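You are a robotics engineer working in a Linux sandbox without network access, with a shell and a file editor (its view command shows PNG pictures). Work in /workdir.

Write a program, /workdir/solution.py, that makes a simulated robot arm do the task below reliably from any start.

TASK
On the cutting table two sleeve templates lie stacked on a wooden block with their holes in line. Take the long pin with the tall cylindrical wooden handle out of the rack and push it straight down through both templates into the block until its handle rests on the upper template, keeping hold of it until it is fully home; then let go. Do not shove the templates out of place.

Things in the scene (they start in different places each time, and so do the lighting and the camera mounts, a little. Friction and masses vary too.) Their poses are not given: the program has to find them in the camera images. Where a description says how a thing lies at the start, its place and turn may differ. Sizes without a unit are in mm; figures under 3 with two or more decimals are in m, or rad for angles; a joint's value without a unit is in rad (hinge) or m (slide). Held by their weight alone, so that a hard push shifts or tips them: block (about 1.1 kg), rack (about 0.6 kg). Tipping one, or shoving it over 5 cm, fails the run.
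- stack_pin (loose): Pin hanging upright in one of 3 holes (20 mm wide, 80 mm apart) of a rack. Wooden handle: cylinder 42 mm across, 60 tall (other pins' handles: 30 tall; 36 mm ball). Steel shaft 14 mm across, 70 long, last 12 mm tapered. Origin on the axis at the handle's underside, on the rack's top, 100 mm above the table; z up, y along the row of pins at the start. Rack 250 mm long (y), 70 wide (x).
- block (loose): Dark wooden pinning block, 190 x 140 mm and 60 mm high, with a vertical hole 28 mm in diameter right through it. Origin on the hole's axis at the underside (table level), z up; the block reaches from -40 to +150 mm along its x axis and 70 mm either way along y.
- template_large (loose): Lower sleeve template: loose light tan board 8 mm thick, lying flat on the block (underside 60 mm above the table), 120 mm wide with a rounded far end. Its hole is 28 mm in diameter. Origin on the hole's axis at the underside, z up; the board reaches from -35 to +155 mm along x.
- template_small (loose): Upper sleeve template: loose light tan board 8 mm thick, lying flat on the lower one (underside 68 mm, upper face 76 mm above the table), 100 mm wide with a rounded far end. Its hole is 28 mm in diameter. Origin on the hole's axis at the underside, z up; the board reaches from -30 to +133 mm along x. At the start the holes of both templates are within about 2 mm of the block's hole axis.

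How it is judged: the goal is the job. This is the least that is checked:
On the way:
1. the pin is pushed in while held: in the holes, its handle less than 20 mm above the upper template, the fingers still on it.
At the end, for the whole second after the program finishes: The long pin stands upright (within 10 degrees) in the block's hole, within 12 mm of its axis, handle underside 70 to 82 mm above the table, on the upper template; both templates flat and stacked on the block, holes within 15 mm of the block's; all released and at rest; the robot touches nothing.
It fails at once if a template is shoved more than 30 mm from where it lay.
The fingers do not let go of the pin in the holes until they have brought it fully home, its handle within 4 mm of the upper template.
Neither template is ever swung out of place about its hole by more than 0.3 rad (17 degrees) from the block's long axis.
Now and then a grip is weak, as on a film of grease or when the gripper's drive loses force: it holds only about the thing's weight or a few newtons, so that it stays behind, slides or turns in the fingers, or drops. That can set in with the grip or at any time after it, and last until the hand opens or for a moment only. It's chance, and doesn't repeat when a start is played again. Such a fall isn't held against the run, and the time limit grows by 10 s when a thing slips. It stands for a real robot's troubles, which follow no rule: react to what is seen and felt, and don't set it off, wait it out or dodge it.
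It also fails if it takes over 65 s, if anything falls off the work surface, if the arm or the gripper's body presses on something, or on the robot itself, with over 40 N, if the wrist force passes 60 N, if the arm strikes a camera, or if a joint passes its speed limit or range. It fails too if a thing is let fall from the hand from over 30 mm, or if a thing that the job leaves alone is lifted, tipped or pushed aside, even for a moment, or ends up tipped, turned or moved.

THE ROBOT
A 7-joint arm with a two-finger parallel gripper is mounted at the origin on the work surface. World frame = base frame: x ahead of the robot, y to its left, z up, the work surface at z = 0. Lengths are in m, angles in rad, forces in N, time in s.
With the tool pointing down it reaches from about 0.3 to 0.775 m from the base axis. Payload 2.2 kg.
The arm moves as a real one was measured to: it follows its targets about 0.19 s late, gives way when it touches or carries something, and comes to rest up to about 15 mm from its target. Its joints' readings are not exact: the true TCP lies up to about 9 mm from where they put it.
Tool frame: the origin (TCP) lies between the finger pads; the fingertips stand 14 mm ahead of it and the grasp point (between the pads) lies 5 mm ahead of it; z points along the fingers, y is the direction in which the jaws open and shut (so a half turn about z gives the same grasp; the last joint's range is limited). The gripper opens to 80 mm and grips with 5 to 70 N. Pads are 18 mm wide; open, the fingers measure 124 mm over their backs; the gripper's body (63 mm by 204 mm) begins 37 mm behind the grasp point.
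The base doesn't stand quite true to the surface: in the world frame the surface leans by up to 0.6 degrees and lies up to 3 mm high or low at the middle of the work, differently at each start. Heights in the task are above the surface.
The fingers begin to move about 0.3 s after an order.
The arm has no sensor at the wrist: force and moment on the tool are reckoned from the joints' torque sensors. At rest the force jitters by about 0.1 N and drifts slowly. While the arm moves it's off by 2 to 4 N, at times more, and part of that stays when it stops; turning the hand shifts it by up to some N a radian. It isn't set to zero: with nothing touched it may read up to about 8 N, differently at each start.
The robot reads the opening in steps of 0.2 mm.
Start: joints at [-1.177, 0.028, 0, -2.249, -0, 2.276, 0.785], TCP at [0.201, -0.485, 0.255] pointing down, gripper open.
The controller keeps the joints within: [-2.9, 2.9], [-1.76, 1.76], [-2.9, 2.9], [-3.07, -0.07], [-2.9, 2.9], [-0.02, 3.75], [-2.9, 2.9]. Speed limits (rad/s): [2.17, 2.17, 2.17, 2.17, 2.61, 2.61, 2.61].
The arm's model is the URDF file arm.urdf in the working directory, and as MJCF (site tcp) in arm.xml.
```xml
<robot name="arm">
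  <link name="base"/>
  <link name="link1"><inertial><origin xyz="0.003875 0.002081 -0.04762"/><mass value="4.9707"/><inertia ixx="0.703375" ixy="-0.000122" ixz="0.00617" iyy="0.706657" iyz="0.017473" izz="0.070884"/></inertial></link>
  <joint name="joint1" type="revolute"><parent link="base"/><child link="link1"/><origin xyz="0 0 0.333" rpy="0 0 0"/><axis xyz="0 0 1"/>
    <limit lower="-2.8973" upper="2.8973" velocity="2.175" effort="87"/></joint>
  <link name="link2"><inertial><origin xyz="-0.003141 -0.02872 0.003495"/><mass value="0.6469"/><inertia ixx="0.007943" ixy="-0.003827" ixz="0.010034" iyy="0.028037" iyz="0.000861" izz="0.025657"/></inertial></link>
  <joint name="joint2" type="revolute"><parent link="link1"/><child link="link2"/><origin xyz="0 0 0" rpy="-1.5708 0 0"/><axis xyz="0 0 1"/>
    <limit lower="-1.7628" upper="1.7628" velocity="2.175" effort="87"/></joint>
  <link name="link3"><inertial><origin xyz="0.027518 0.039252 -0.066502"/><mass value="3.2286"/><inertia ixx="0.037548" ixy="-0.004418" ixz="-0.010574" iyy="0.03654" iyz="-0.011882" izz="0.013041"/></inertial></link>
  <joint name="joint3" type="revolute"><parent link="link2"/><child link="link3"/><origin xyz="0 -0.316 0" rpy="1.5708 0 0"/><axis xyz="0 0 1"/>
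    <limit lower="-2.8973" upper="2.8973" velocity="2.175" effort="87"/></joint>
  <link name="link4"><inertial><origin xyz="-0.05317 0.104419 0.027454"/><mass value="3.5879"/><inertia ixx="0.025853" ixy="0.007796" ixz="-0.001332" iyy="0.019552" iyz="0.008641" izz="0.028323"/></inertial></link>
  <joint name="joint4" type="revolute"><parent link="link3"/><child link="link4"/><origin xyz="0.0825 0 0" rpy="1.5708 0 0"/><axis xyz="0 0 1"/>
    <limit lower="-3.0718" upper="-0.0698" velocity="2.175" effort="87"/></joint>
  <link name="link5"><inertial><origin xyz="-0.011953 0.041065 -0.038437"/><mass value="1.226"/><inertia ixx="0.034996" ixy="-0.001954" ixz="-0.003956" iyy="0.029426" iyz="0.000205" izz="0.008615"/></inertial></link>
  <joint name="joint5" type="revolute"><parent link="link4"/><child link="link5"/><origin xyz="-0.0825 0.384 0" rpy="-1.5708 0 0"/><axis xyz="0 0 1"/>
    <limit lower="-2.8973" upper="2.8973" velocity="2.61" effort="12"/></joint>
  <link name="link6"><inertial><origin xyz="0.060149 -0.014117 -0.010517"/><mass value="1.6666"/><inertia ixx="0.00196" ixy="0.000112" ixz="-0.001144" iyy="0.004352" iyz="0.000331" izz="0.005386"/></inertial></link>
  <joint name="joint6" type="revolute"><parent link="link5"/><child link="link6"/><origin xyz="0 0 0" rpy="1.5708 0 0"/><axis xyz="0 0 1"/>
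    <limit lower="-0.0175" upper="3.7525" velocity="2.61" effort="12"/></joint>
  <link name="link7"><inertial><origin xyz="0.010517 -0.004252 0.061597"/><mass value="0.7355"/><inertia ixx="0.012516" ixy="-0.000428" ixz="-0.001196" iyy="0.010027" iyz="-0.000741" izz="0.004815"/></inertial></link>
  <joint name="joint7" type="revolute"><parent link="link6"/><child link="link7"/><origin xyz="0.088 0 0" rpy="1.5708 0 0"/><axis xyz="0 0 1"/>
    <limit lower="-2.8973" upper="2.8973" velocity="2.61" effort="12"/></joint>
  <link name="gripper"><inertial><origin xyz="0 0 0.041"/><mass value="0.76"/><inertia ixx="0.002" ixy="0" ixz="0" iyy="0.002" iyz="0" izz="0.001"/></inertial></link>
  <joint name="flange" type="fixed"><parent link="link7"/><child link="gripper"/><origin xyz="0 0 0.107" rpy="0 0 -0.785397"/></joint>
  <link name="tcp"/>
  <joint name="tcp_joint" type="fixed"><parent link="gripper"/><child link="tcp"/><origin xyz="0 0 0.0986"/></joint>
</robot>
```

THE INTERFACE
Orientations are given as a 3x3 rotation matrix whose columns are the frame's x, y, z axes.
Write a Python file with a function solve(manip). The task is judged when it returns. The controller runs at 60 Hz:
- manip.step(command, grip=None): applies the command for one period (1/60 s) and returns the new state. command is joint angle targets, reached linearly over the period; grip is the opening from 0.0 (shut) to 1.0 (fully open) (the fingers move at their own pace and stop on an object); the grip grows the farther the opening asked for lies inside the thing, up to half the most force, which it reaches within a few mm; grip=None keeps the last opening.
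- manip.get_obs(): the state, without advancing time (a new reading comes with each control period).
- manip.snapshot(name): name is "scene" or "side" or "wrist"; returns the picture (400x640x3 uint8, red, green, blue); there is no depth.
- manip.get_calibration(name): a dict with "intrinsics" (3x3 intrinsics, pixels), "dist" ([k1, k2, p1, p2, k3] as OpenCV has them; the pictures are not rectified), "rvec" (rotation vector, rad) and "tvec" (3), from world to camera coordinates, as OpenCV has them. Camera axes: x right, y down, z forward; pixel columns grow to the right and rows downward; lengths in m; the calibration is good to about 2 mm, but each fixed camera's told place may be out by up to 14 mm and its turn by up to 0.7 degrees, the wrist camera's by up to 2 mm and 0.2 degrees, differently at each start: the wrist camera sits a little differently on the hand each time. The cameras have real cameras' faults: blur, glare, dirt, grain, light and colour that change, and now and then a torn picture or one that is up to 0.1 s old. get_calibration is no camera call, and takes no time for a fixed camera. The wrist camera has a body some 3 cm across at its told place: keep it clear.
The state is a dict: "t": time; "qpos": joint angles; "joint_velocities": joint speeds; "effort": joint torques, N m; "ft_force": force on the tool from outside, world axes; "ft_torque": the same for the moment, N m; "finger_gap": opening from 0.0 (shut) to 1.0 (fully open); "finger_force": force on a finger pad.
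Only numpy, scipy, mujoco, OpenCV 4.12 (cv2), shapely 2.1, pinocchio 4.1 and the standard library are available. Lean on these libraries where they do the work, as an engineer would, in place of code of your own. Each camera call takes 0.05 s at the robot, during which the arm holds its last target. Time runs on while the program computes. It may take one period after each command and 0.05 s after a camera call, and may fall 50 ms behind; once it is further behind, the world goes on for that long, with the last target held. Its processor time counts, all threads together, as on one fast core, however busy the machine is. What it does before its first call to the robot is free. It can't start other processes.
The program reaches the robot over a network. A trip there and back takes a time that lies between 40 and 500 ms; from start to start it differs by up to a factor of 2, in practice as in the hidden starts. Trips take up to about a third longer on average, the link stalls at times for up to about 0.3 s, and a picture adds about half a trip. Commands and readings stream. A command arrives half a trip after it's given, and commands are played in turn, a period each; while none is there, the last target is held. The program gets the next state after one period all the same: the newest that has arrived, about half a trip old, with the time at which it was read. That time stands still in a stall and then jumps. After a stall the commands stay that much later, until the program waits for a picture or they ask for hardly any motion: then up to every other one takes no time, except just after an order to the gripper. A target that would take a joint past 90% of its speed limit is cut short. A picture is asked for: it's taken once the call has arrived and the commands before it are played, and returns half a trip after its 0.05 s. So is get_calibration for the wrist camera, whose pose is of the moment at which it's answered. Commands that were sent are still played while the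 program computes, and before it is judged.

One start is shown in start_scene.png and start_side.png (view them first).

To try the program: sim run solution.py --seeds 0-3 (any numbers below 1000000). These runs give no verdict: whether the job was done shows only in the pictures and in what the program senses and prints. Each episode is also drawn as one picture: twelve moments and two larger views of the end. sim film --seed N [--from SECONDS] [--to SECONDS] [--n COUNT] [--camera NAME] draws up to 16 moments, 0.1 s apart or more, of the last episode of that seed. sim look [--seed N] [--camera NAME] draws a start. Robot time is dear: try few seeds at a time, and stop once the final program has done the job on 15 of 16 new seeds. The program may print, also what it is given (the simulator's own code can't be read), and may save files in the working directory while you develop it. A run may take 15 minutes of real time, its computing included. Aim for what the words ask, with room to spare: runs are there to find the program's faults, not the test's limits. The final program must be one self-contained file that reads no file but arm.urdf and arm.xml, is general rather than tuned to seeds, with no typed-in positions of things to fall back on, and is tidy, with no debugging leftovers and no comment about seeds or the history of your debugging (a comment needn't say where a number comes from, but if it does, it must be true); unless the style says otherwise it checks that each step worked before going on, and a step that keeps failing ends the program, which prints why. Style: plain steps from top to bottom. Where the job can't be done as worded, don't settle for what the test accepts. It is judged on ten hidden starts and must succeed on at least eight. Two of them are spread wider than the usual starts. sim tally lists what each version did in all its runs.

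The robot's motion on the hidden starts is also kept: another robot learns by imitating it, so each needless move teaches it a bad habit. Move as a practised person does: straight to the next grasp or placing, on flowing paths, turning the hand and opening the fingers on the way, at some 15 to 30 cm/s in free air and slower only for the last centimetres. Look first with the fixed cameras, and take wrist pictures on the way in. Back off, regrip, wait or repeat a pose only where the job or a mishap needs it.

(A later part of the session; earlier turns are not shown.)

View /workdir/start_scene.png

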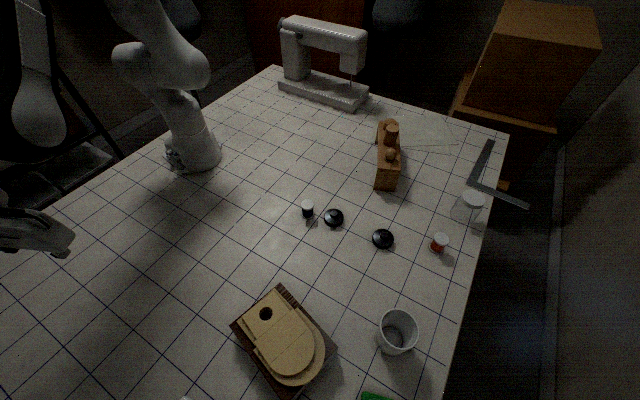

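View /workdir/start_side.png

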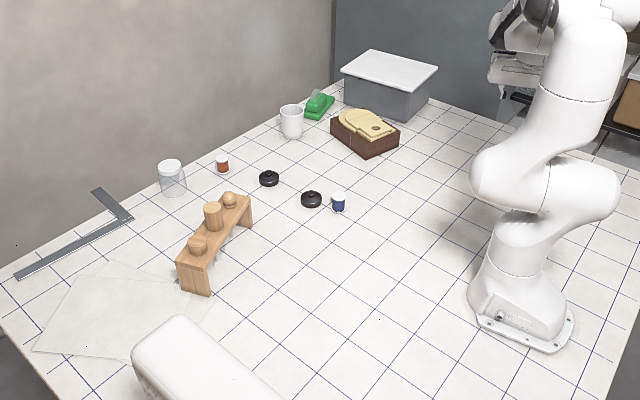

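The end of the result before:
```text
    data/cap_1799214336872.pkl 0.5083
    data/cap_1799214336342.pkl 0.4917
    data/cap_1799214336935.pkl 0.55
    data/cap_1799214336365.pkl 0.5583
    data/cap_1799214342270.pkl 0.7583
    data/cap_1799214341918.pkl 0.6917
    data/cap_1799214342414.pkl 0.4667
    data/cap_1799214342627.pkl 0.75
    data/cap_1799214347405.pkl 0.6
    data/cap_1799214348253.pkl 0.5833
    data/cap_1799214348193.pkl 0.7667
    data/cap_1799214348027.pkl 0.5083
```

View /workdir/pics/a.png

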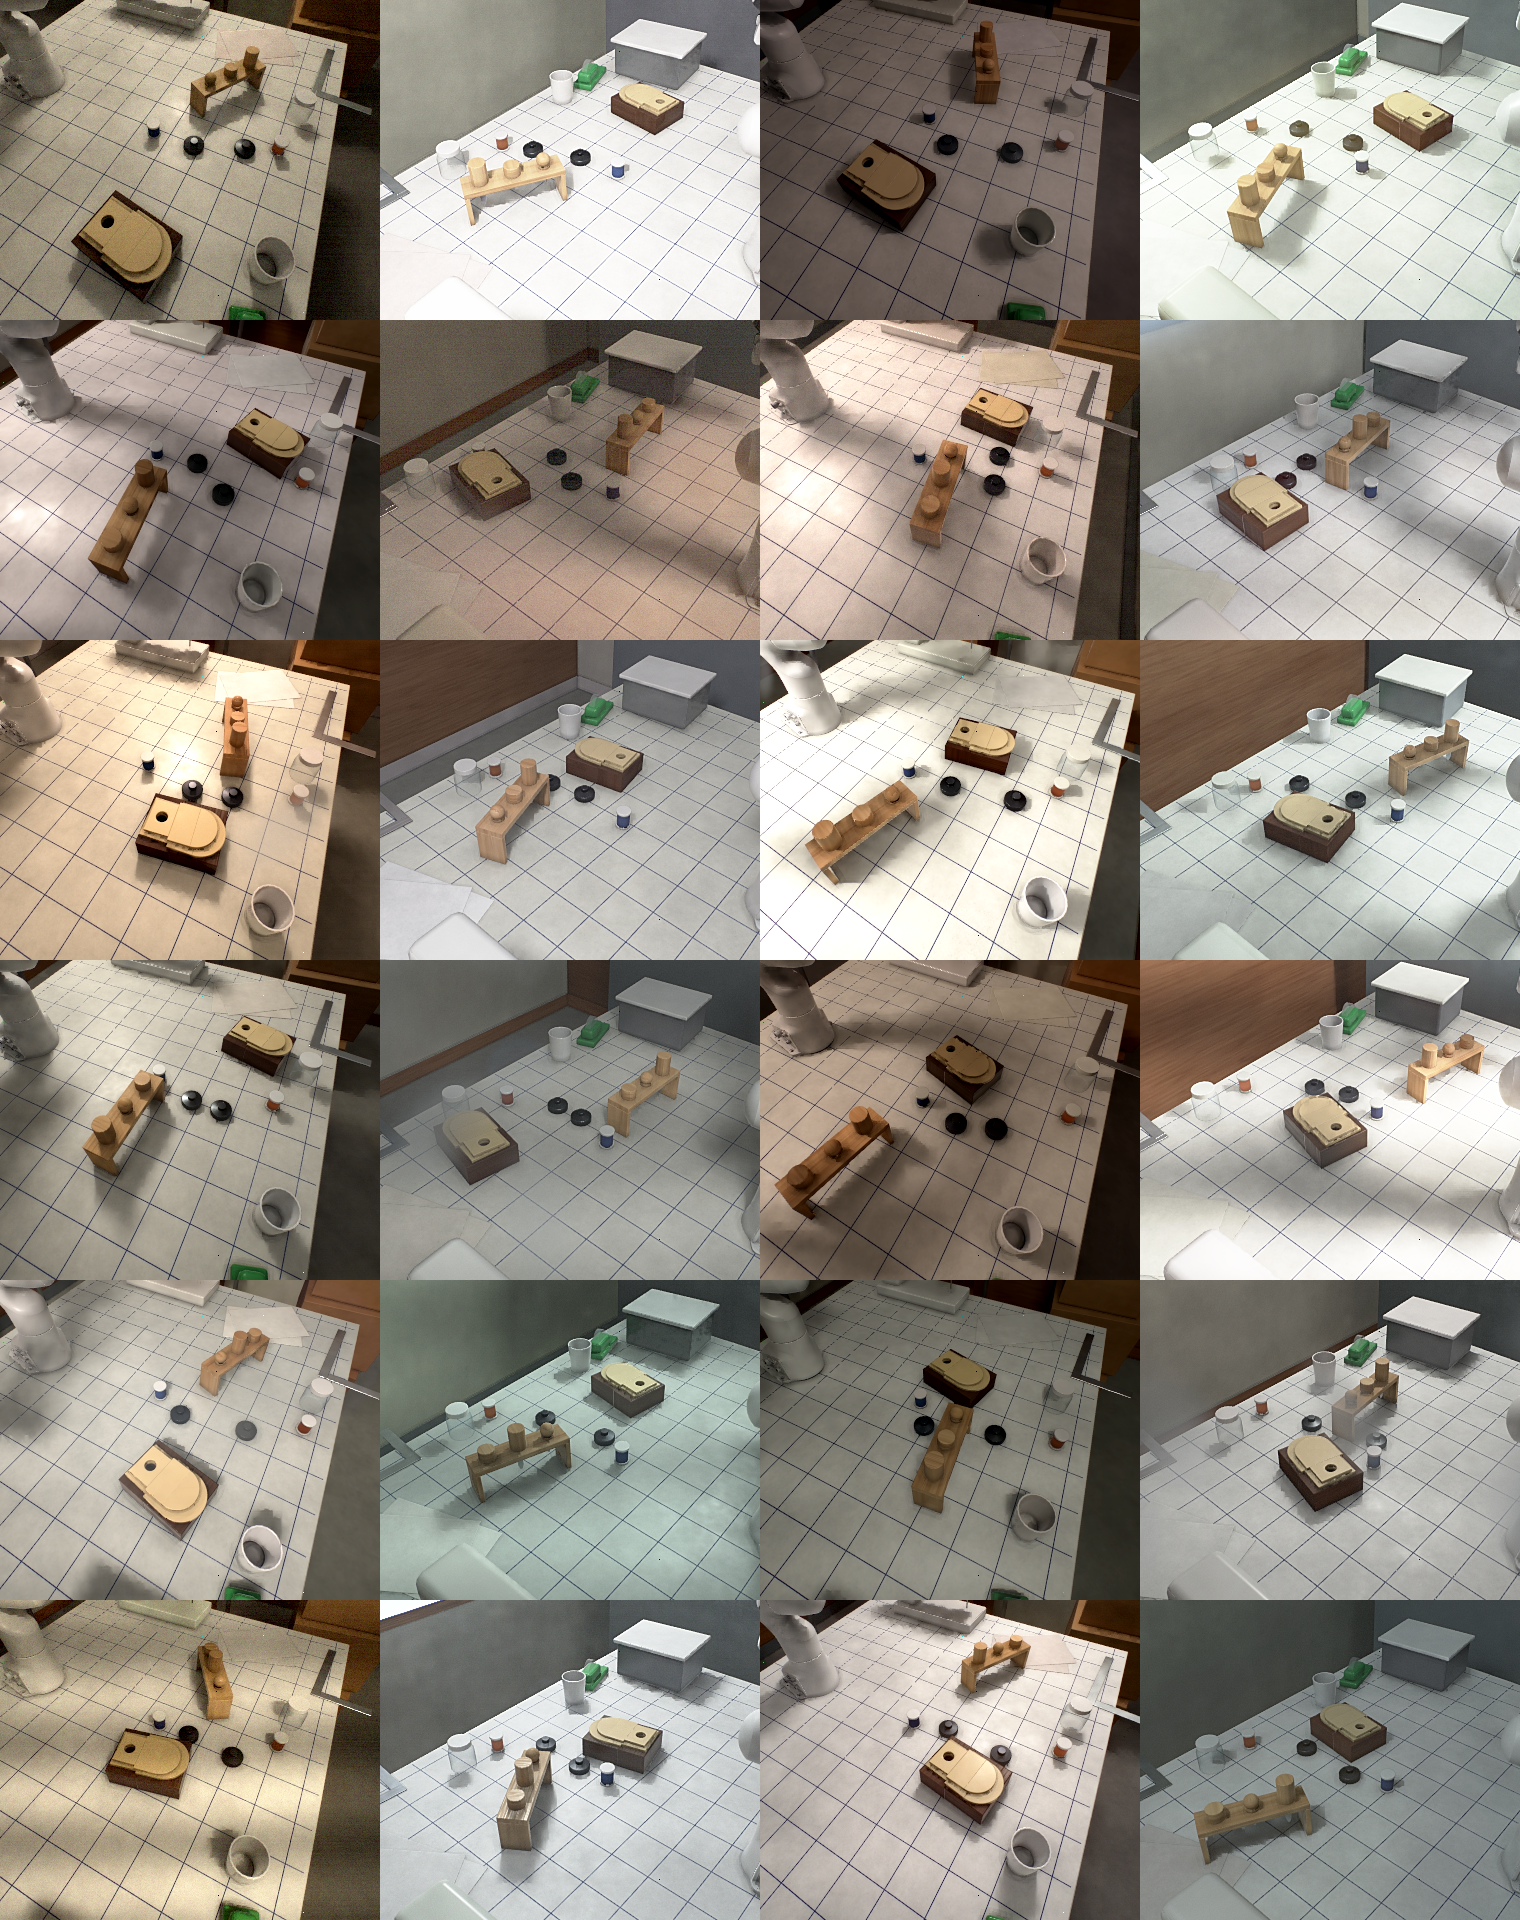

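```bash
cd /workdir; cat > dev/v.py <<'E'
import pickle,glob,cv2,numpy as np
F=sorted(glob.glob('data/cap_*'))
D=[pickle.load(open(f,'rb')) for f in F]
def z(i,c,x,y): return cv2.resize(D[i][c][0][y:y+150,x:x+150],None,fx=5,fy=5,interpolation=cv2.INTER_CUBIC)
cv2.imwrite('pics/a.png',np.vstack([np.hstack([z(2,'scene',230,250),z(7,'side',160,150)]),np.hstack([z(4,'side',160,150),z(2,'side',160,160)])])[...,::-1])
E
python3 dev/v.py
```

View /workdir/pics/a.png

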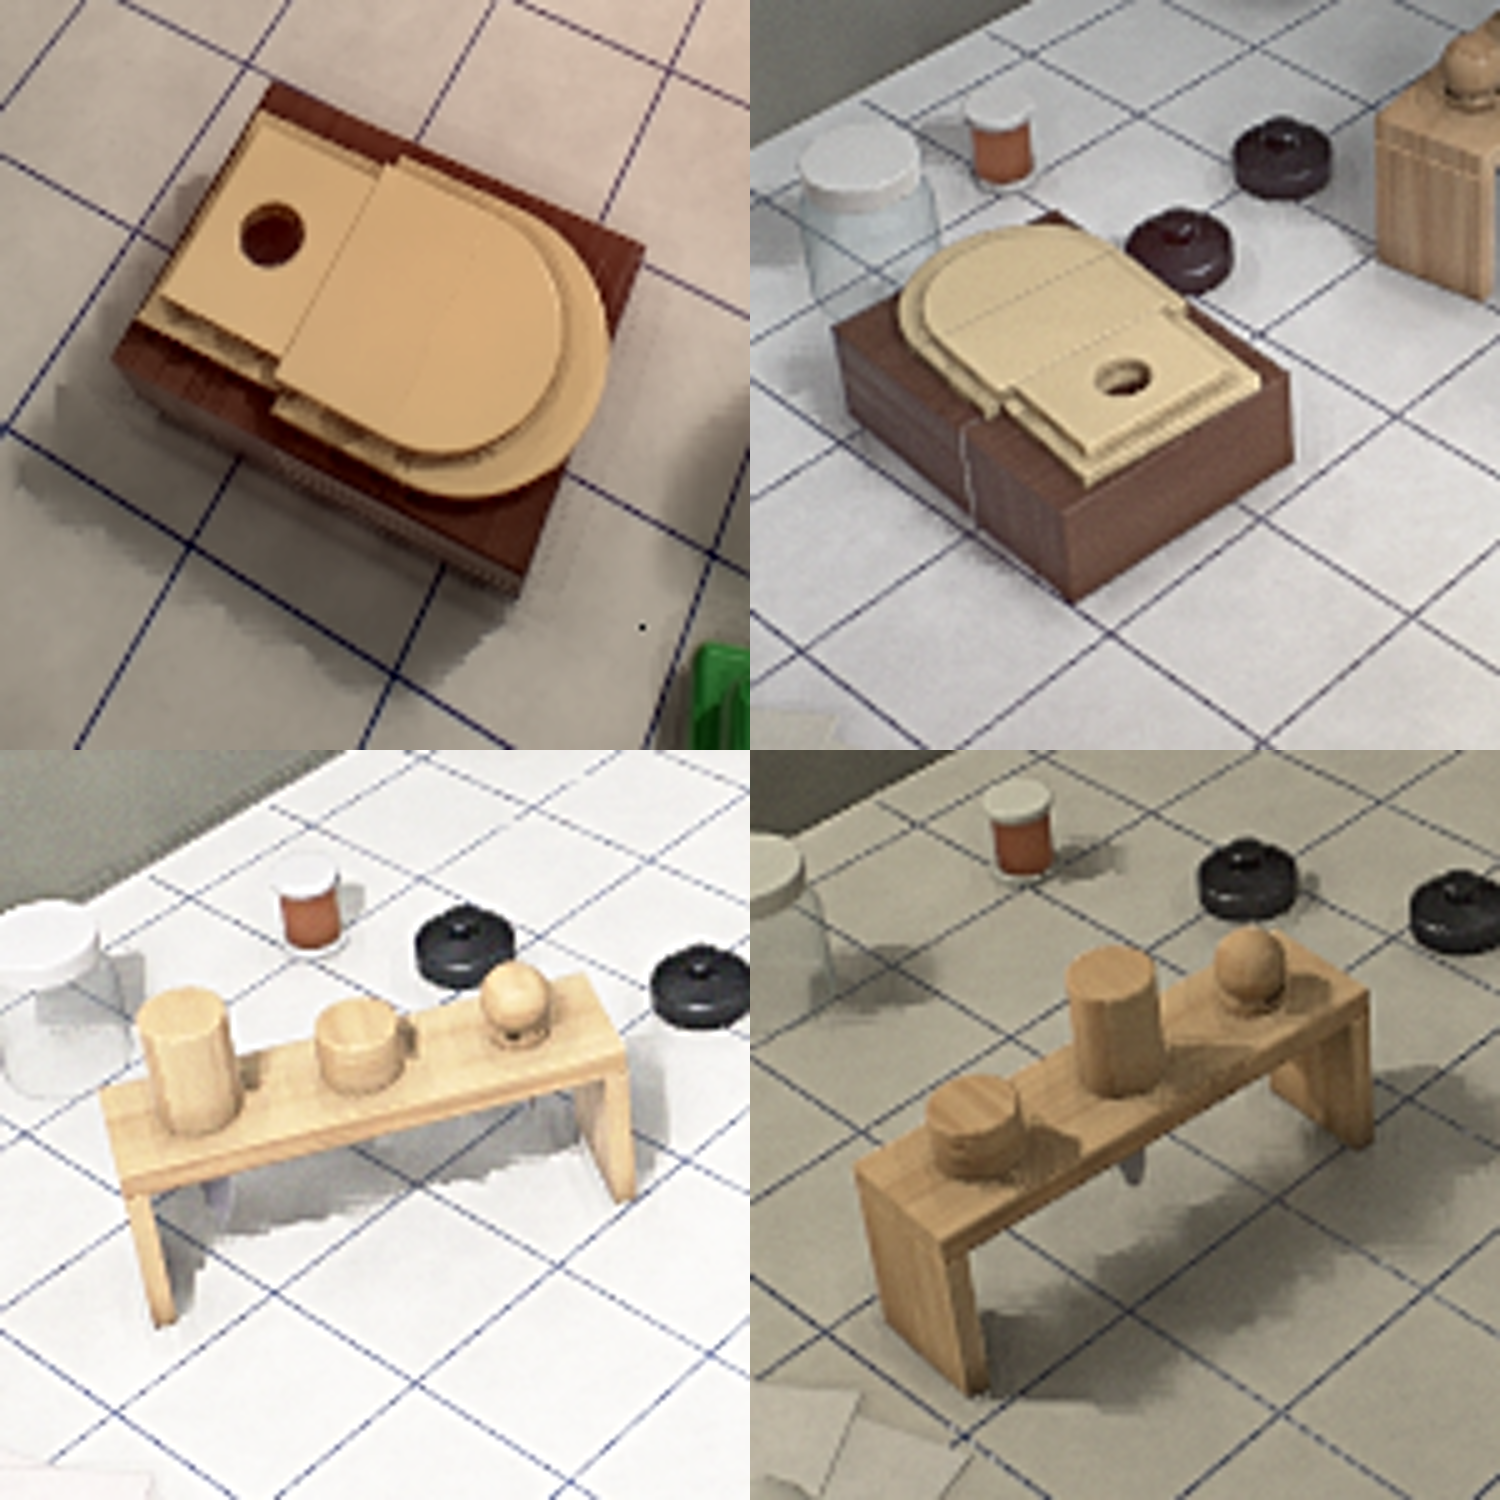

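```bash
cd /workdir; cat > dev/rect.py <<'E'
import pickle,glob,cv2,numpy as np
F=sorted(glob.glob('data/cap_*'))
D=[pickle.load(open(f,'rb')) for f in F]
out=[]
for d in D:
    row=[]
    for c in ['scene','side']:
        im=cv2.GaussianBlur(d[c][0],(0,0),1).astype(np.float32)
        lg=np.log(im+12)
        k=d[c+'_cal']
        X,Y=np.meshgrid(np.arange(.2,.85,.005),np.arange(-.6,.6,.005),indexing='ij')
        uv=cv2.projectPoints(np.stack([X,Y,0*X+.1],-1).reshape(-1,3),k['rvec'],k['tvec'],k['intrinsics'],k['dist'])[0].reshape(*X.shape,2).astype(np.float32)
        w=lg[...,0]-lg[...,2]
        w=cv2.remap(w,uv,None,cv2.INTER_LINEAR,borderMode=cv2.BORDER_REPLICATE)
        w8=np.clip(w*100+100,0,255).astype(np.uint8)
        w=(w8.astype(float)-cv2.medianBlur(w8,71))/100
        row+= [cv2.remap(d[c][0],uv,None,cv2.INTER_LINEAR),np.repeat(np.clip(w*400+40,0,255).astype(np.uint8)[...,None],3,2)]
    out.append(np.hstack(row))
cv2.imwrite('pics/a.png',np.hstack([np.vstack(out[:8]),np.vstack(out[8:])])[...,::-1])
E
python3 dev/rect.py
```

View /workdir/pics/a.png

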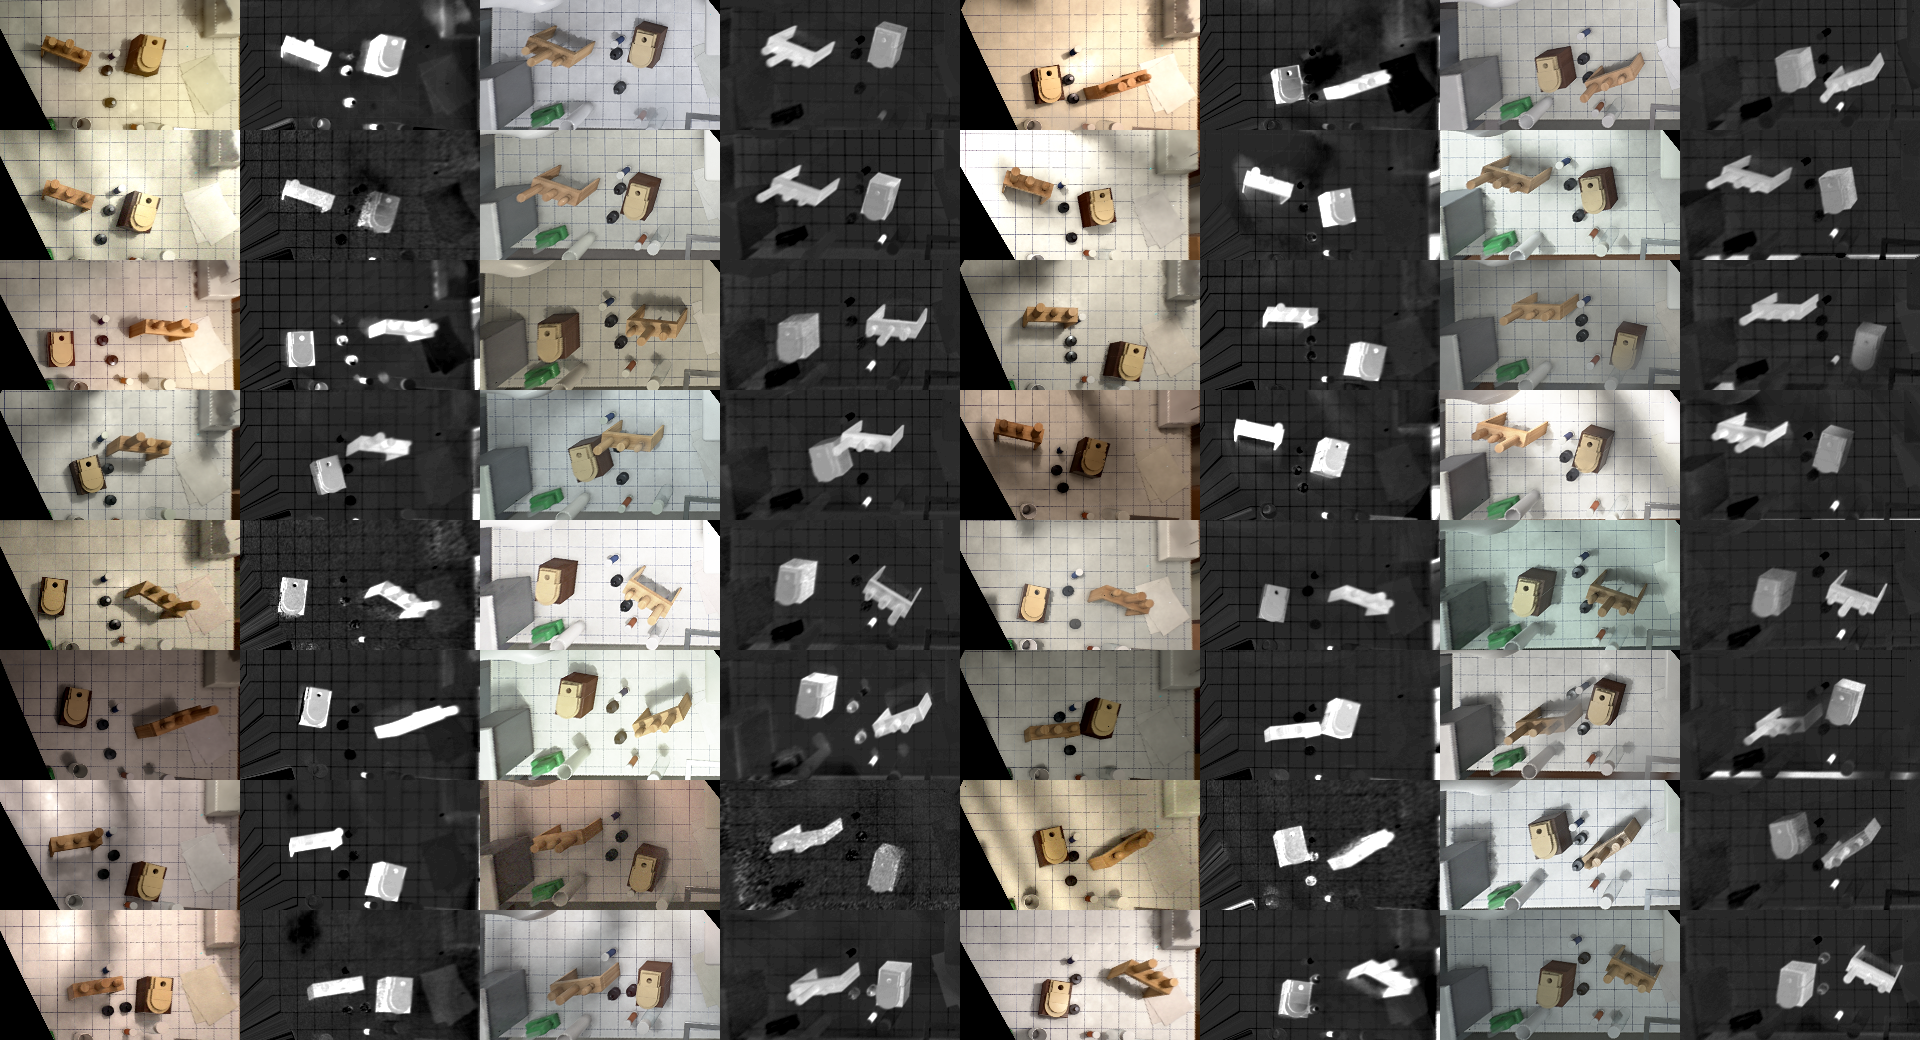

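```bash
cd /workdir; cat > dev/vis.py <<'E'
import itertools
import cv2
import numpy as np
from scipy.ndimage import gaussian_filter1d
from scipy.spatial import ConvexHull
from scipy.spatial.transform import Rotation

cv2.setNumThreads(1)

X, Y, Z = np.eye(3)
RACK_TOP, SLOT_PITCH = 0.100, 0.080
HANDLE_R, HANDLE_H, SHAFT_R, SHAFT_L = 0.021, 0.060, 0.007, 0.070
STACK_TOP, HOLE_R = 0.076, 0.014


def unit(v):
    return v / np.linalg.norm(v, axis=-1, keepdims=True)


def turn(rotvec):
    return Rotation.from_rotvec(rotvec).as_matrix()


def frame(p, R=np.eye(3)):
    T = np.eye(4)
    T[:3, :3], T[:3, 3] = R, p
    return T


def apply(T, points):
    return points @ T[:3, :3].T + T[:3, 3]


# ---------------------------------------------------------------- shapes

class Solid:
    """A convex part of a thing, in the thing's own frame."""

    def __init__(self, corners):
        hull = ConvexHull(corners)
        self.centre = corners.mean(0)
        self.faces = hull.equations
        self.planes = np.unique(hull.equations.round(7), axis=0)
        face, k = np.nonzero(hull.neighbors > np.arange(len(hull.neighbors))[:, None])
        self.sides = np.c_[face, hull.neighbors[face, k]]
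        self.ends = corners[np.c_[hull.simplices[face, (k + 1) % 3], hull.simplices[face, (k + 2) % 3]]]
        self.sharp = (self.faces[self.sides[:, 0], :3] * self.faces[self.sides[:, 1], :3]).sum(1) < 0.7

    def edges(self, eye, spacing):
        """Points and directions along the outline and the creases that face the eye."""
        facing = (self.faces[:, :3] @ eye + self.faces[:, 3] > 0)[self.sides].sum(1)
        ends = self.ends[(facing == 1) | ((facing == 2) & self.sharp)]
        along = ends[:, 1] - ends[:, 0]
        reach = np.cumsum(np.linalg.norm(along, axis=1))
        s = np.arange(spacing / 2, reach[-1], spacing)
        i = np.searchsorted(reach, s)
        return ends[i, 1] - unit(along[i]) * (reach[i] - s)[:, None], unit(along[i])

    def hides(self, eye, points):
        """Whether the line of sight to each point passes through this part."""
        at_eye = self.planes[:, :3] @ eye + self.planes[:, 3] + 3e-4
        rate = (points - eye) @ self.planes[:, :3].T + 1e-12
        cross = -at_eye / rate
        enter = np.where(rate < 0, cross, 0).max(1)
        return enter < np.minimum(np.where(rate > 0, cross, 1).min(1), 1)


def prism(outline, z0, z1):
    return Solid(np.array([[x, y, z] for x, y in outline for z in (z0, z1)]))


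def box(x0, x1, y0, y1, z0, z1):
    return prism([(x0, y0), (x0, y1), (x1, y1), (x1, y0)], z0, z1)


def lathe(*rings):
    """A turned part, from (radius, height) pairs."""
    angles = np.arange(32) * np.pi / 16
    return Solid(np.array([[r * np.cos(a), r * np.sin(a), z] for r, z in rings for a in angles]))


def template(back, front, half_width, half_head, z):
    arc = [(front - half_width * (1 - np.cos(a)), half_width * np.sin(a)) for a in np.linspace(-np.pi / 2, np.pi / 2, 17)]
    return [box(-back, back, -half_head, half_head, z, z + 0.008),
            prism([(back, -half_width), (back, half_width)] + arc, z, z + 0.008)]


# Origins: middle of the rack's top; the hole in the upper template's face; the handle's underside.
RACK = [box(-0.035, 0.035, -0.125, 0.125, -0.012, 0),
        box(-0.035, 0.035, -0.125, -0.113, -RACK_TOP, -0.012),
        box(-0.035, 0.035, 0.113, 0.125, -RACK_TOP, -0.012)]
HOLE = [lathe((HOLE_R, 0), (HOLE_R, 1e-4))]
STACK = ([box(-0.040, 0.150, -0.070, 0.070, -STACK_TOP, -0.016)]
         + template(0.035, 0.155, 0.060, 0.052, -0.016) + template(0.030, 0.133, 0.050, 0.042, -0.008) + HOLE)
HANDLE = [lathe((HANDLE_R, 0), (HANDLE_R, HANDLE_H))]
PIN = HANDLE + [lathe((SHAFT_R, 0), (SHAFT_R, 0.012 - SHAFT_L), (0.003, -SHAFT_L))]
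LOW_HANDLE = [lathe((0.018, 0), (0.018, 0.030))]


# ---------------------------------------------------------------- seeing

class View:
    """One picture, freed of lens distortion, with the pose of its camera."""

    def __init__(self, picture, calibration, pose=None):
        self.K = np.asarray(calibration["intrinsics"])
        self.pose = camera_pose(calibration) if pose is None else pose
        self.eye = self.pose[:3, 3]
        self.picture = cv2.undistort(picture, self.K, np.asarray(calibration["dist"]))
        log = np.log(cv2.medianBlur(self.picture, 3).astype(np.float32) + 12)
        self.light = cv2.transform(log, np.float32([[0.4, 0.45, 0.15]]))
        self.warmth = log[..., 0] - log[..., 2]
        self.layers = cv2.merge([self.light, self.warmth])

    def project(self, points):
        h = (points - self.eye) @ (self.K @ self.pose[:3, :3].T).T
        return h[..., :2] / h[..., 2:]

    def sample(self, layer, pixels):
        return cv2.remap(layer, pixels.astype(np.float32), None, cv2.INTER_LINEAR, borderMode=cv2.BORDER_REPLICATE)

    def inside(self, pixels, margin=3):
        return ((pixels > margin) & (pixels < np.array(self.light.shape[::-1]) - 1 - margin)).all(-1)


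def camera_pose(calibration):
    return np.linalg.inv(frame(np.ravel(calibration["tvec"]), turn(np.ravel(calibration["rvec"]))))


def visible_edges(view, parts, T, others=(), spacing=0.005):
    """World points on the edges of a thing at pose T that the view can show, with their outward image normals.
    `others` lists the (parts, pose) of things that may stand in front."""
    eye = apply(np.linalg.inv(T), view.eye)
    found = [part.edges(eye, spacing) for part in parts]
    points = apply(T, np.vstack([p for p, _ in found]))
    along = np.vstack([d for _, d in found]) @ T[:3, :3].T
    centres = apply(T, np.vstack([np.tile(part.centre, (len(p), 1)) for part, (p, _) in zip(parts, found)]))
    pixels = view.project(points)
    normals = unit(view.project(points + 1e-4 * along) - pixels)[:, ::-1] * [1, -1]
    normals *= np.sign(((pixels - view.project(centres)) * normals).sum(1, keepdims=True) + 1e-9)
    seen = view.inside(pixels)
    for blockers, pose in [(parts, T), *others]:
        back = np.linalg.inv(pose)
        for part in blockers:
            seen[seen] = ~part.hides(apply(back, view.eye), apply(back, points[seen]))
    return points[seen], normals[seen]


def edge_profiles(view, pixels, normals, reach):
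    """Edge strength (0 to 1) along each normal, every half pixel from -reach to +reach."""
    line = pixels[:, None] + np.arange(-2 * reach, 2 * reach + 1)[:, None] / 2 * normals[:, None]
    beside = (normals[:, ::-1] * [1, -1])[:, None]
    values = sum(view.sample(view.layers, line + s * beside) for s in (-2, 0, 2)) / 3
    slope = 2 * gaussian_filter1d(values, 1.6, axis=1, order=1)
    strength = np.hypot(slope[..., 0], 2.5 * np.minimum(slope[..., 1], 0))
    return strength / (strength + 0.04)


def fit(view, parts, T, moves, others=(), levels=(1, 0.4, 0.15, 0.05), spacing=0.005):
    """Moves a thing until its edges lie on the picture's. Each of `moves` is a shift and a turn
    (6 numbers, world axes) giving how far to search either way. Returns the pose and a score (0 to 1)."""
    moves = np.array(moves)
    score = 0.0
    for level in levels:
        points, normals = visible_edges(view, parts, T, others, spacing)
        if len(points) < 8:
            return T, 0.0
        pixels, pivot = view.project(points), points.mean(0)
        flow = np.array([((view.project(points + 0.01 * (m[:3] + np.cross(m[3:], points - pivot))) - pixels)
                          * normals).sum(1) * 100 * level for m in moves])
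        count = 9 if len(moves) < 4 else 7 if len(moves) == 4 else 5
        trials = np.array(list(itertools.product(np.linspace(-1, 1, count), repeat=len(moves))), np.float32)
        reach = int(np.abs(flow).sum(0).max()) + 3
        profiles = edge_profiles(view, pixels, normals, reach)
        profiles = gaussian_filter1d(profiles, np.abs(flow).mean(1).max() * 2 / count + 0.1, axis=1)
        columns = trials @ (2 * flow).astype(np.float32) + 2 * reach
        rows = np.broadcast_to(np.arange(len(points), dtype=np.float32), columns.shape)
        scores = cv2.remap(profiles, columns, np.ascontiguousarray(rows), cv2.INTER_LINEAR).mean(1)
        step, score = level * trials[scores.argmax()] @ moves, float(scores.max())
        T = frame(pivot + step[:3], turn(step[3:])) @ frame(-pivot) @ T
    return T, score


def shift(v):
    return np.r_[v, 0, 0, 0]


def spin(v):
    return np.r_[0, 0, 0, v]


CELL = 0.006
GRID = np.stack(np.meshgrid(np.arange(0.15, 0.92, CELL), np.arange(-0.62, 0.62, CELL), indexing="ij"), -1)


def plan_view(view, height):
    """The picture laid out on a level plane: how wooden (0 to 1) and how light each cell of GRID is."""
    pixels = view.project(np.dstack([GRID, np.full(GRID.shape[:2], height)]))
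    light, warmth = cv2.split(view.sample(cv2.blur(view.layers, (3, 3)), pixels))
    table = cv2.medianBlur(np.clip(warmth * 100 + 100, 0, 255).astype(np.uint8), 61) / np.float32(100) - 1
    seen = view.inside(pixels).astype(np.float32)
    return np.clip((warmth - table - 0.04) / 0.2, 0, 1) * seen, light


def stencil(yaw, test, radius):
    """Mean-taking kernel over the cells whose place (x, y) in a frame turned by yaw passes the test."""
    a, b = np.meshgrid(*[np.arange(-radius, radius + 1) * CELL] * 2, indexing="ij")
    cells = test(a * np.cos(yaw) + b * np.sin(yaw), b * np.cos(yaw) - a * np.sin(yaw))
    return (cells / cells.sum()).astype(np.float32)


def rack_stencil(yaw):
    def top(x, y, rim=0.0):
        return (abs(x) < 0.035 + rim) & (abs(y) < 0.125 + rim)
    return stencil(yaw, top, 27) - 0.6 * stencil(yaw, lambda x, y: top(x, y, 0.025) & ~top(x, y, 0.004), 27)


def stack_stencils(yaw):
    """Kernels centred on the middle of the block: its top, and the light board against dark rim and hole."""
    def board(x, y, rim):
        return (x > -0.090 - rim) & (np.hypot(np.maximum(x - 0.040, 0), y) < 0.057 + rim)
    def top(x, y):
        return (abs(x) < 0.095) & (abs(y) < 0.070)
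    def hole(x, y, rim):
        return np.hypot(x + 0.055, y) < HOLE_R + rim
    return stencil(yaw, top, 20), (stencil(yaw, lambda x, y: board(x, y, -0.008) & ~hole(x, y, 0.005), 20)
                                   - 0.7 * stencil(yaw, lambda x, y: top(x, y) & ~board(x, y, 0), 20)
                                   - 0.3 * stencil(yaw, lambda x, y: hole(x, y, -0.002), 20))


RACK_STENCILS = [(yaw, rack_stencil(yaw)) for yaw in np.radians(np.arange(-90, 90, 7.5))]
STACK_STENCILS = [(yaw, *stack_stencils(yaw)) for yaw in np.radians(np.arange(-180, 180, 10))]


def best_place(maps, yaws, height):
    """The pose that scores best in both cameras, allowing for their calibration errors."""
    slack = np.ones((5, 5), np.uint8)
    total = np.array([sum(cv2.dilate(m, slack) + 0.1 * m for m in per_camera) for per_camera in maps])
    k, i, j = np.unravel_index(total.argmax(), total.shape)
    return frame([*GRID[i, j], height], turn(yaws[k] * Z))


def mean_pose(fits):
    poses, weights = [T for T, _ in fits], np.array([score for _, score in fits]) ** 4 + 1e-9
    return frame(np.average([T[:3, 3] for T in poses], 0, weights),
                 Rotation.from_matrix([T[:3, :3] for T in poses]).mean(weights).as_matrix())


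def slot_pose(rack, slot):
    return rack @ frame(slot * SLOT_PITCH * Y)


def tallness(view, rack):
    """For each of the three slots, how well the picture shows the upper half of a tall handle there."""
    scores = []
    for slot in (-1, 0, 1):
        T = slot_pose(rack, slot)
        scores.append(fit(view, TALL_PART, T, [shift(0.003 * X), shift(0.003 * Y)], levels=(1,), spacing=0.003)[1])
    return np.array(scores)

TALL_PART = HANDLE

def survey(views):
    """Poses of the stack and the rack, and the evidence for each slot, from the fixed cameras."""
    level = [shift(0.024 * X), shift(0.024 * Y), spin(0.16 * Z)]
    plans = [plan_view(view, 0.068) for view in views]
    maps = [[np.clip(cv2.filter2D(light, -1, board), -0.2, 0.6) * cv2.filter2D(wood, -1, top) for wood, light in plans]
            for _, top, board in STACK_STENCILS]
    stack = best_place(maps, [s[0] for s in STACK_STENCILS], STACK_TOP) @ frame(-0.055 * X)
    stack_fits = [fit(view, STACK, stack, level, levels=(1, 0.4, 0.15), spacing=0.008) for view in views]

    woods = []
    for view, (T, _) in zip(views, stack_fits):
        wood = plan_view(view, RACK_TOP)[0]
        corners = apply(T, STACK[0].ends.reshape(-1, 3))
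        corners = view.eye + (corners - view.eye) * ((RACK_TOP - view.eye[2]) / (corners[:, 2:] - view.eye[2]))
        cells = np.int32((corners[:, :2] - GRID[0, 0]) / CELL + 0.5)[:, ::-1]
        woods.append(cv2.fillConvexPoly(wood, cv2.convexHull(cells.copy()), 0.2))
    maps = [[cv2.filter2D(wood, -1, kernel) for wood in woods] for _, kernel in RACK_STENCILS]
    rack = best_place(maps, [s[0] for s in RACK_STENCILS], RACK_TOP)
    rack_fits = [fit(view, RACK, rack, level, levels=(1, 0.4, 0.15), spacing=0.008) for view in views]
    evidence = [tallness(view, T) for view, (T, _) in zip(views, rack_fits)]
    return stack_fits, rack_fits, evidence
E
cat > dev/t1.py <<'E'
import sys;sys.path.insert(0,'dev')
from vis import *
import pickle,glob,time
np.set_printoptions(precision=3,suppress=True,linewidth=200)
def draw(im,v,parts,T,col,S,others=()):
    p,n=visible_edges(v,parts,T,others)
    for u in v.project(p): cv2.circle(im,tuple(np.int32(((u+.5)*S-.5)*16)),14,col,-1,cv2.LINE_AA,4)
def yaw(T): return np.degrees(np.arctan2(T[1,0],T[0,0]))
if __name__=='__main__':
  out=[]
  for f in sorted(glob.glob('data/cap_*')):
    d=pickle.load(open(f,'rb'));t=time.process_time()
    V=[View(d[c][0],d[c+'_cal']) for c in['scene','side']]
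    s,r,e=survey(V);t=time.process_time()-t
    print('%.2f'%t,*['%s %4.0f %.2f |'%(T[:2,3],yaw(T),sc) for T,sc in s+r],*e)
    row=[]
    for i,v in enumerate(V):
        im=cv2.resize(v.picture,None,fx=2,fy=2)
        draw(im,v,STACK,s[i][0],(0,255,0),2);draw(im,v,RACK,r[i][0],(0,0,255),2);draw(im,v,HANDLE,slot_pose(r[i][0],np.argmax(sum(e))-1),(255,0,0),2)
        for T in (s[i][0]@frame([.055,0,-.03]),r[i][0]):
            row.append(cv2.getRectSubPix(im,(240,240),tuple(2*v.project(T[:3,3]))))
    out.append(np.hstack(row))
  cv2.imwrite('pics/a.png',np.hstack([np.vstack(out[:8]),np.vstack(out[8:])])[...,::-1])
E
OMP_NUM_THREADS=1 python3 dev/t1.py
```

View /workdir/pics/a.png

```text
0.33 [0.395 0.196]  -14 0.80 | [0.414 0.2  ]  -14 0.74 | [ 0.45  -0.268]  -20 0.85 | [ 0.459 -0.258]  -21 0.72 | [0.564 0.693 0.492] [0.502 0.666 0.364]
0.32 [0.546 0.163]  -15 0.74 | [0.536 0.165]  -16 0.71 | [ 0.521 -0.259]  -19 0.83 | [ 0.508 -0.233]  -18 0.69 | [0.735 0.481 0.574] [0.742 0.478 0.336]
0.33 [ 0.58  -0.288]    3 0.82 | [ 0.59  -0.303]    2 0.70 | [0.538 0.247]   -5 0.86 | [0.542 0.254]   -6 0.72 | [0.594 0.851 0.489] [0.68  0.796 0.48 ]
0.31 [ 0.558 -0.146]   15 0.80 | [ 0.544 -0.138]   15 0.69 | [0.473 0.119]   -6 0.80 | [0.461 0.128]   -6 0.71 | [0.795 0.568 0.452] [0.666 0.584 0.325]
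0.31 [ 0.511 -0.322]   -7 0.84 | [ 0.504 -0.3  ]   -9 0.68 | [0.594 0.226]  -30 0.86 | [0.594 0.232]  -31 0.74 | [0.532 0.59  0.854] [0.543 0.523 0.728]
0.31 [ 0.409 -0.195]  -10 0.83 | [ 0.421 -0.191]   -9 0.72 | [0.552 0.288]   21 0.89 | [0.56  0.284]   22 0.76 | [0.721 0.776 0.868] [0.367 0.528 0.761]
0.31 [0.649 0.199]  -14 0.83 | [0.647 0.199]  -15 0.72 | [ 0.503 -0.221]    9 0.85 | [ 0.501 -0.212]    9 0.77 | [0.522 0.536 0.88 ] [0.551 0.479 0.691]
0.31 [0.56  0.238]   -5 0.82 | [0.575 0.223]   -5 0.69 | [ 0.581 -0.109]    9 0.86 | [ 0.588 -0.122]    7 0.74 | [0.558 0.674 0.583] [0.452 0.701 0.456]
0.31 [ 0.555 -0.147]    8 0.82 | [ 0.548 -0.108]   10 0.65 | [0.614 0.226]   19 0.85 | [0.605 0.241]   19 0.75 | [0.816 0.73  0.434] [0.616 0.454 0.399]
0.31 [0.513 0.132]   10 0.82 | [0.494 0.127]    9 0.72 | [ 0.467 -0.259]  -16 0.80 | [ 0.45  -0.281]  -16 0.69 | [0.719 0.476 0.422] [0.742 0.52  0.35 ]
0.32 [0.649 0.31 ]  -12 0.81 | [0.634 0.309]  -12 0.61 | [ 0.469 -0.14 ]   -1 0.82 | [ 0.459 -0.126]   -1 0.73 | [0.808 0.536 0.523] [0.762 0.453 0.503]
0.31 [0.466 0.112]  -15 0.82 | [0.491 0.125]  -16 0.72 | [ 0.401 -0.307]  -12 0.87 | [ 0.424 -0.299]  -12 0.69 | [0.537 0.507 0.863] [0.458 0.487 0.757]
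0.31 [ 0.55  -0.207]  -13 0.71 | [ 0.564 -0.205]  -12 0.72 | [0.596 0.236]  -19 0.76 | [0.595 0.257]  -19 0.70 | [0.391 0.618 0.393] [0.657 0.813 0.448]
0.32 [0.47  0.172]  -14 0.80 | [0.456 0.189]  -16 0.75 | [ 0.602 -0.127]    6 0.87 | [ 0.587 -0.109]    6 0.64 | [0.614 0.55  0.578] [0.754 0.626 0.417]
0.33 [ 0.457 -0.128]   13 0.81 | [ 0.474 -0.137]   13 0.75 | [0.536 0.236]   33 0.83 | [0.55 0.23]   33 0.78 | [0.629 0.785 0.555] [0.505 0.825 0.583]
0.33 [ 0.577 -0.085]  -10 0.81 | [ 0.574 -0.084]   -9 0.71 | [0.533 0.355]  -27 0.81 | [0.526 0.35 ]  -27 0.75 | [0.855 0.597 0.524] [0.685 0.377 0.408]
```

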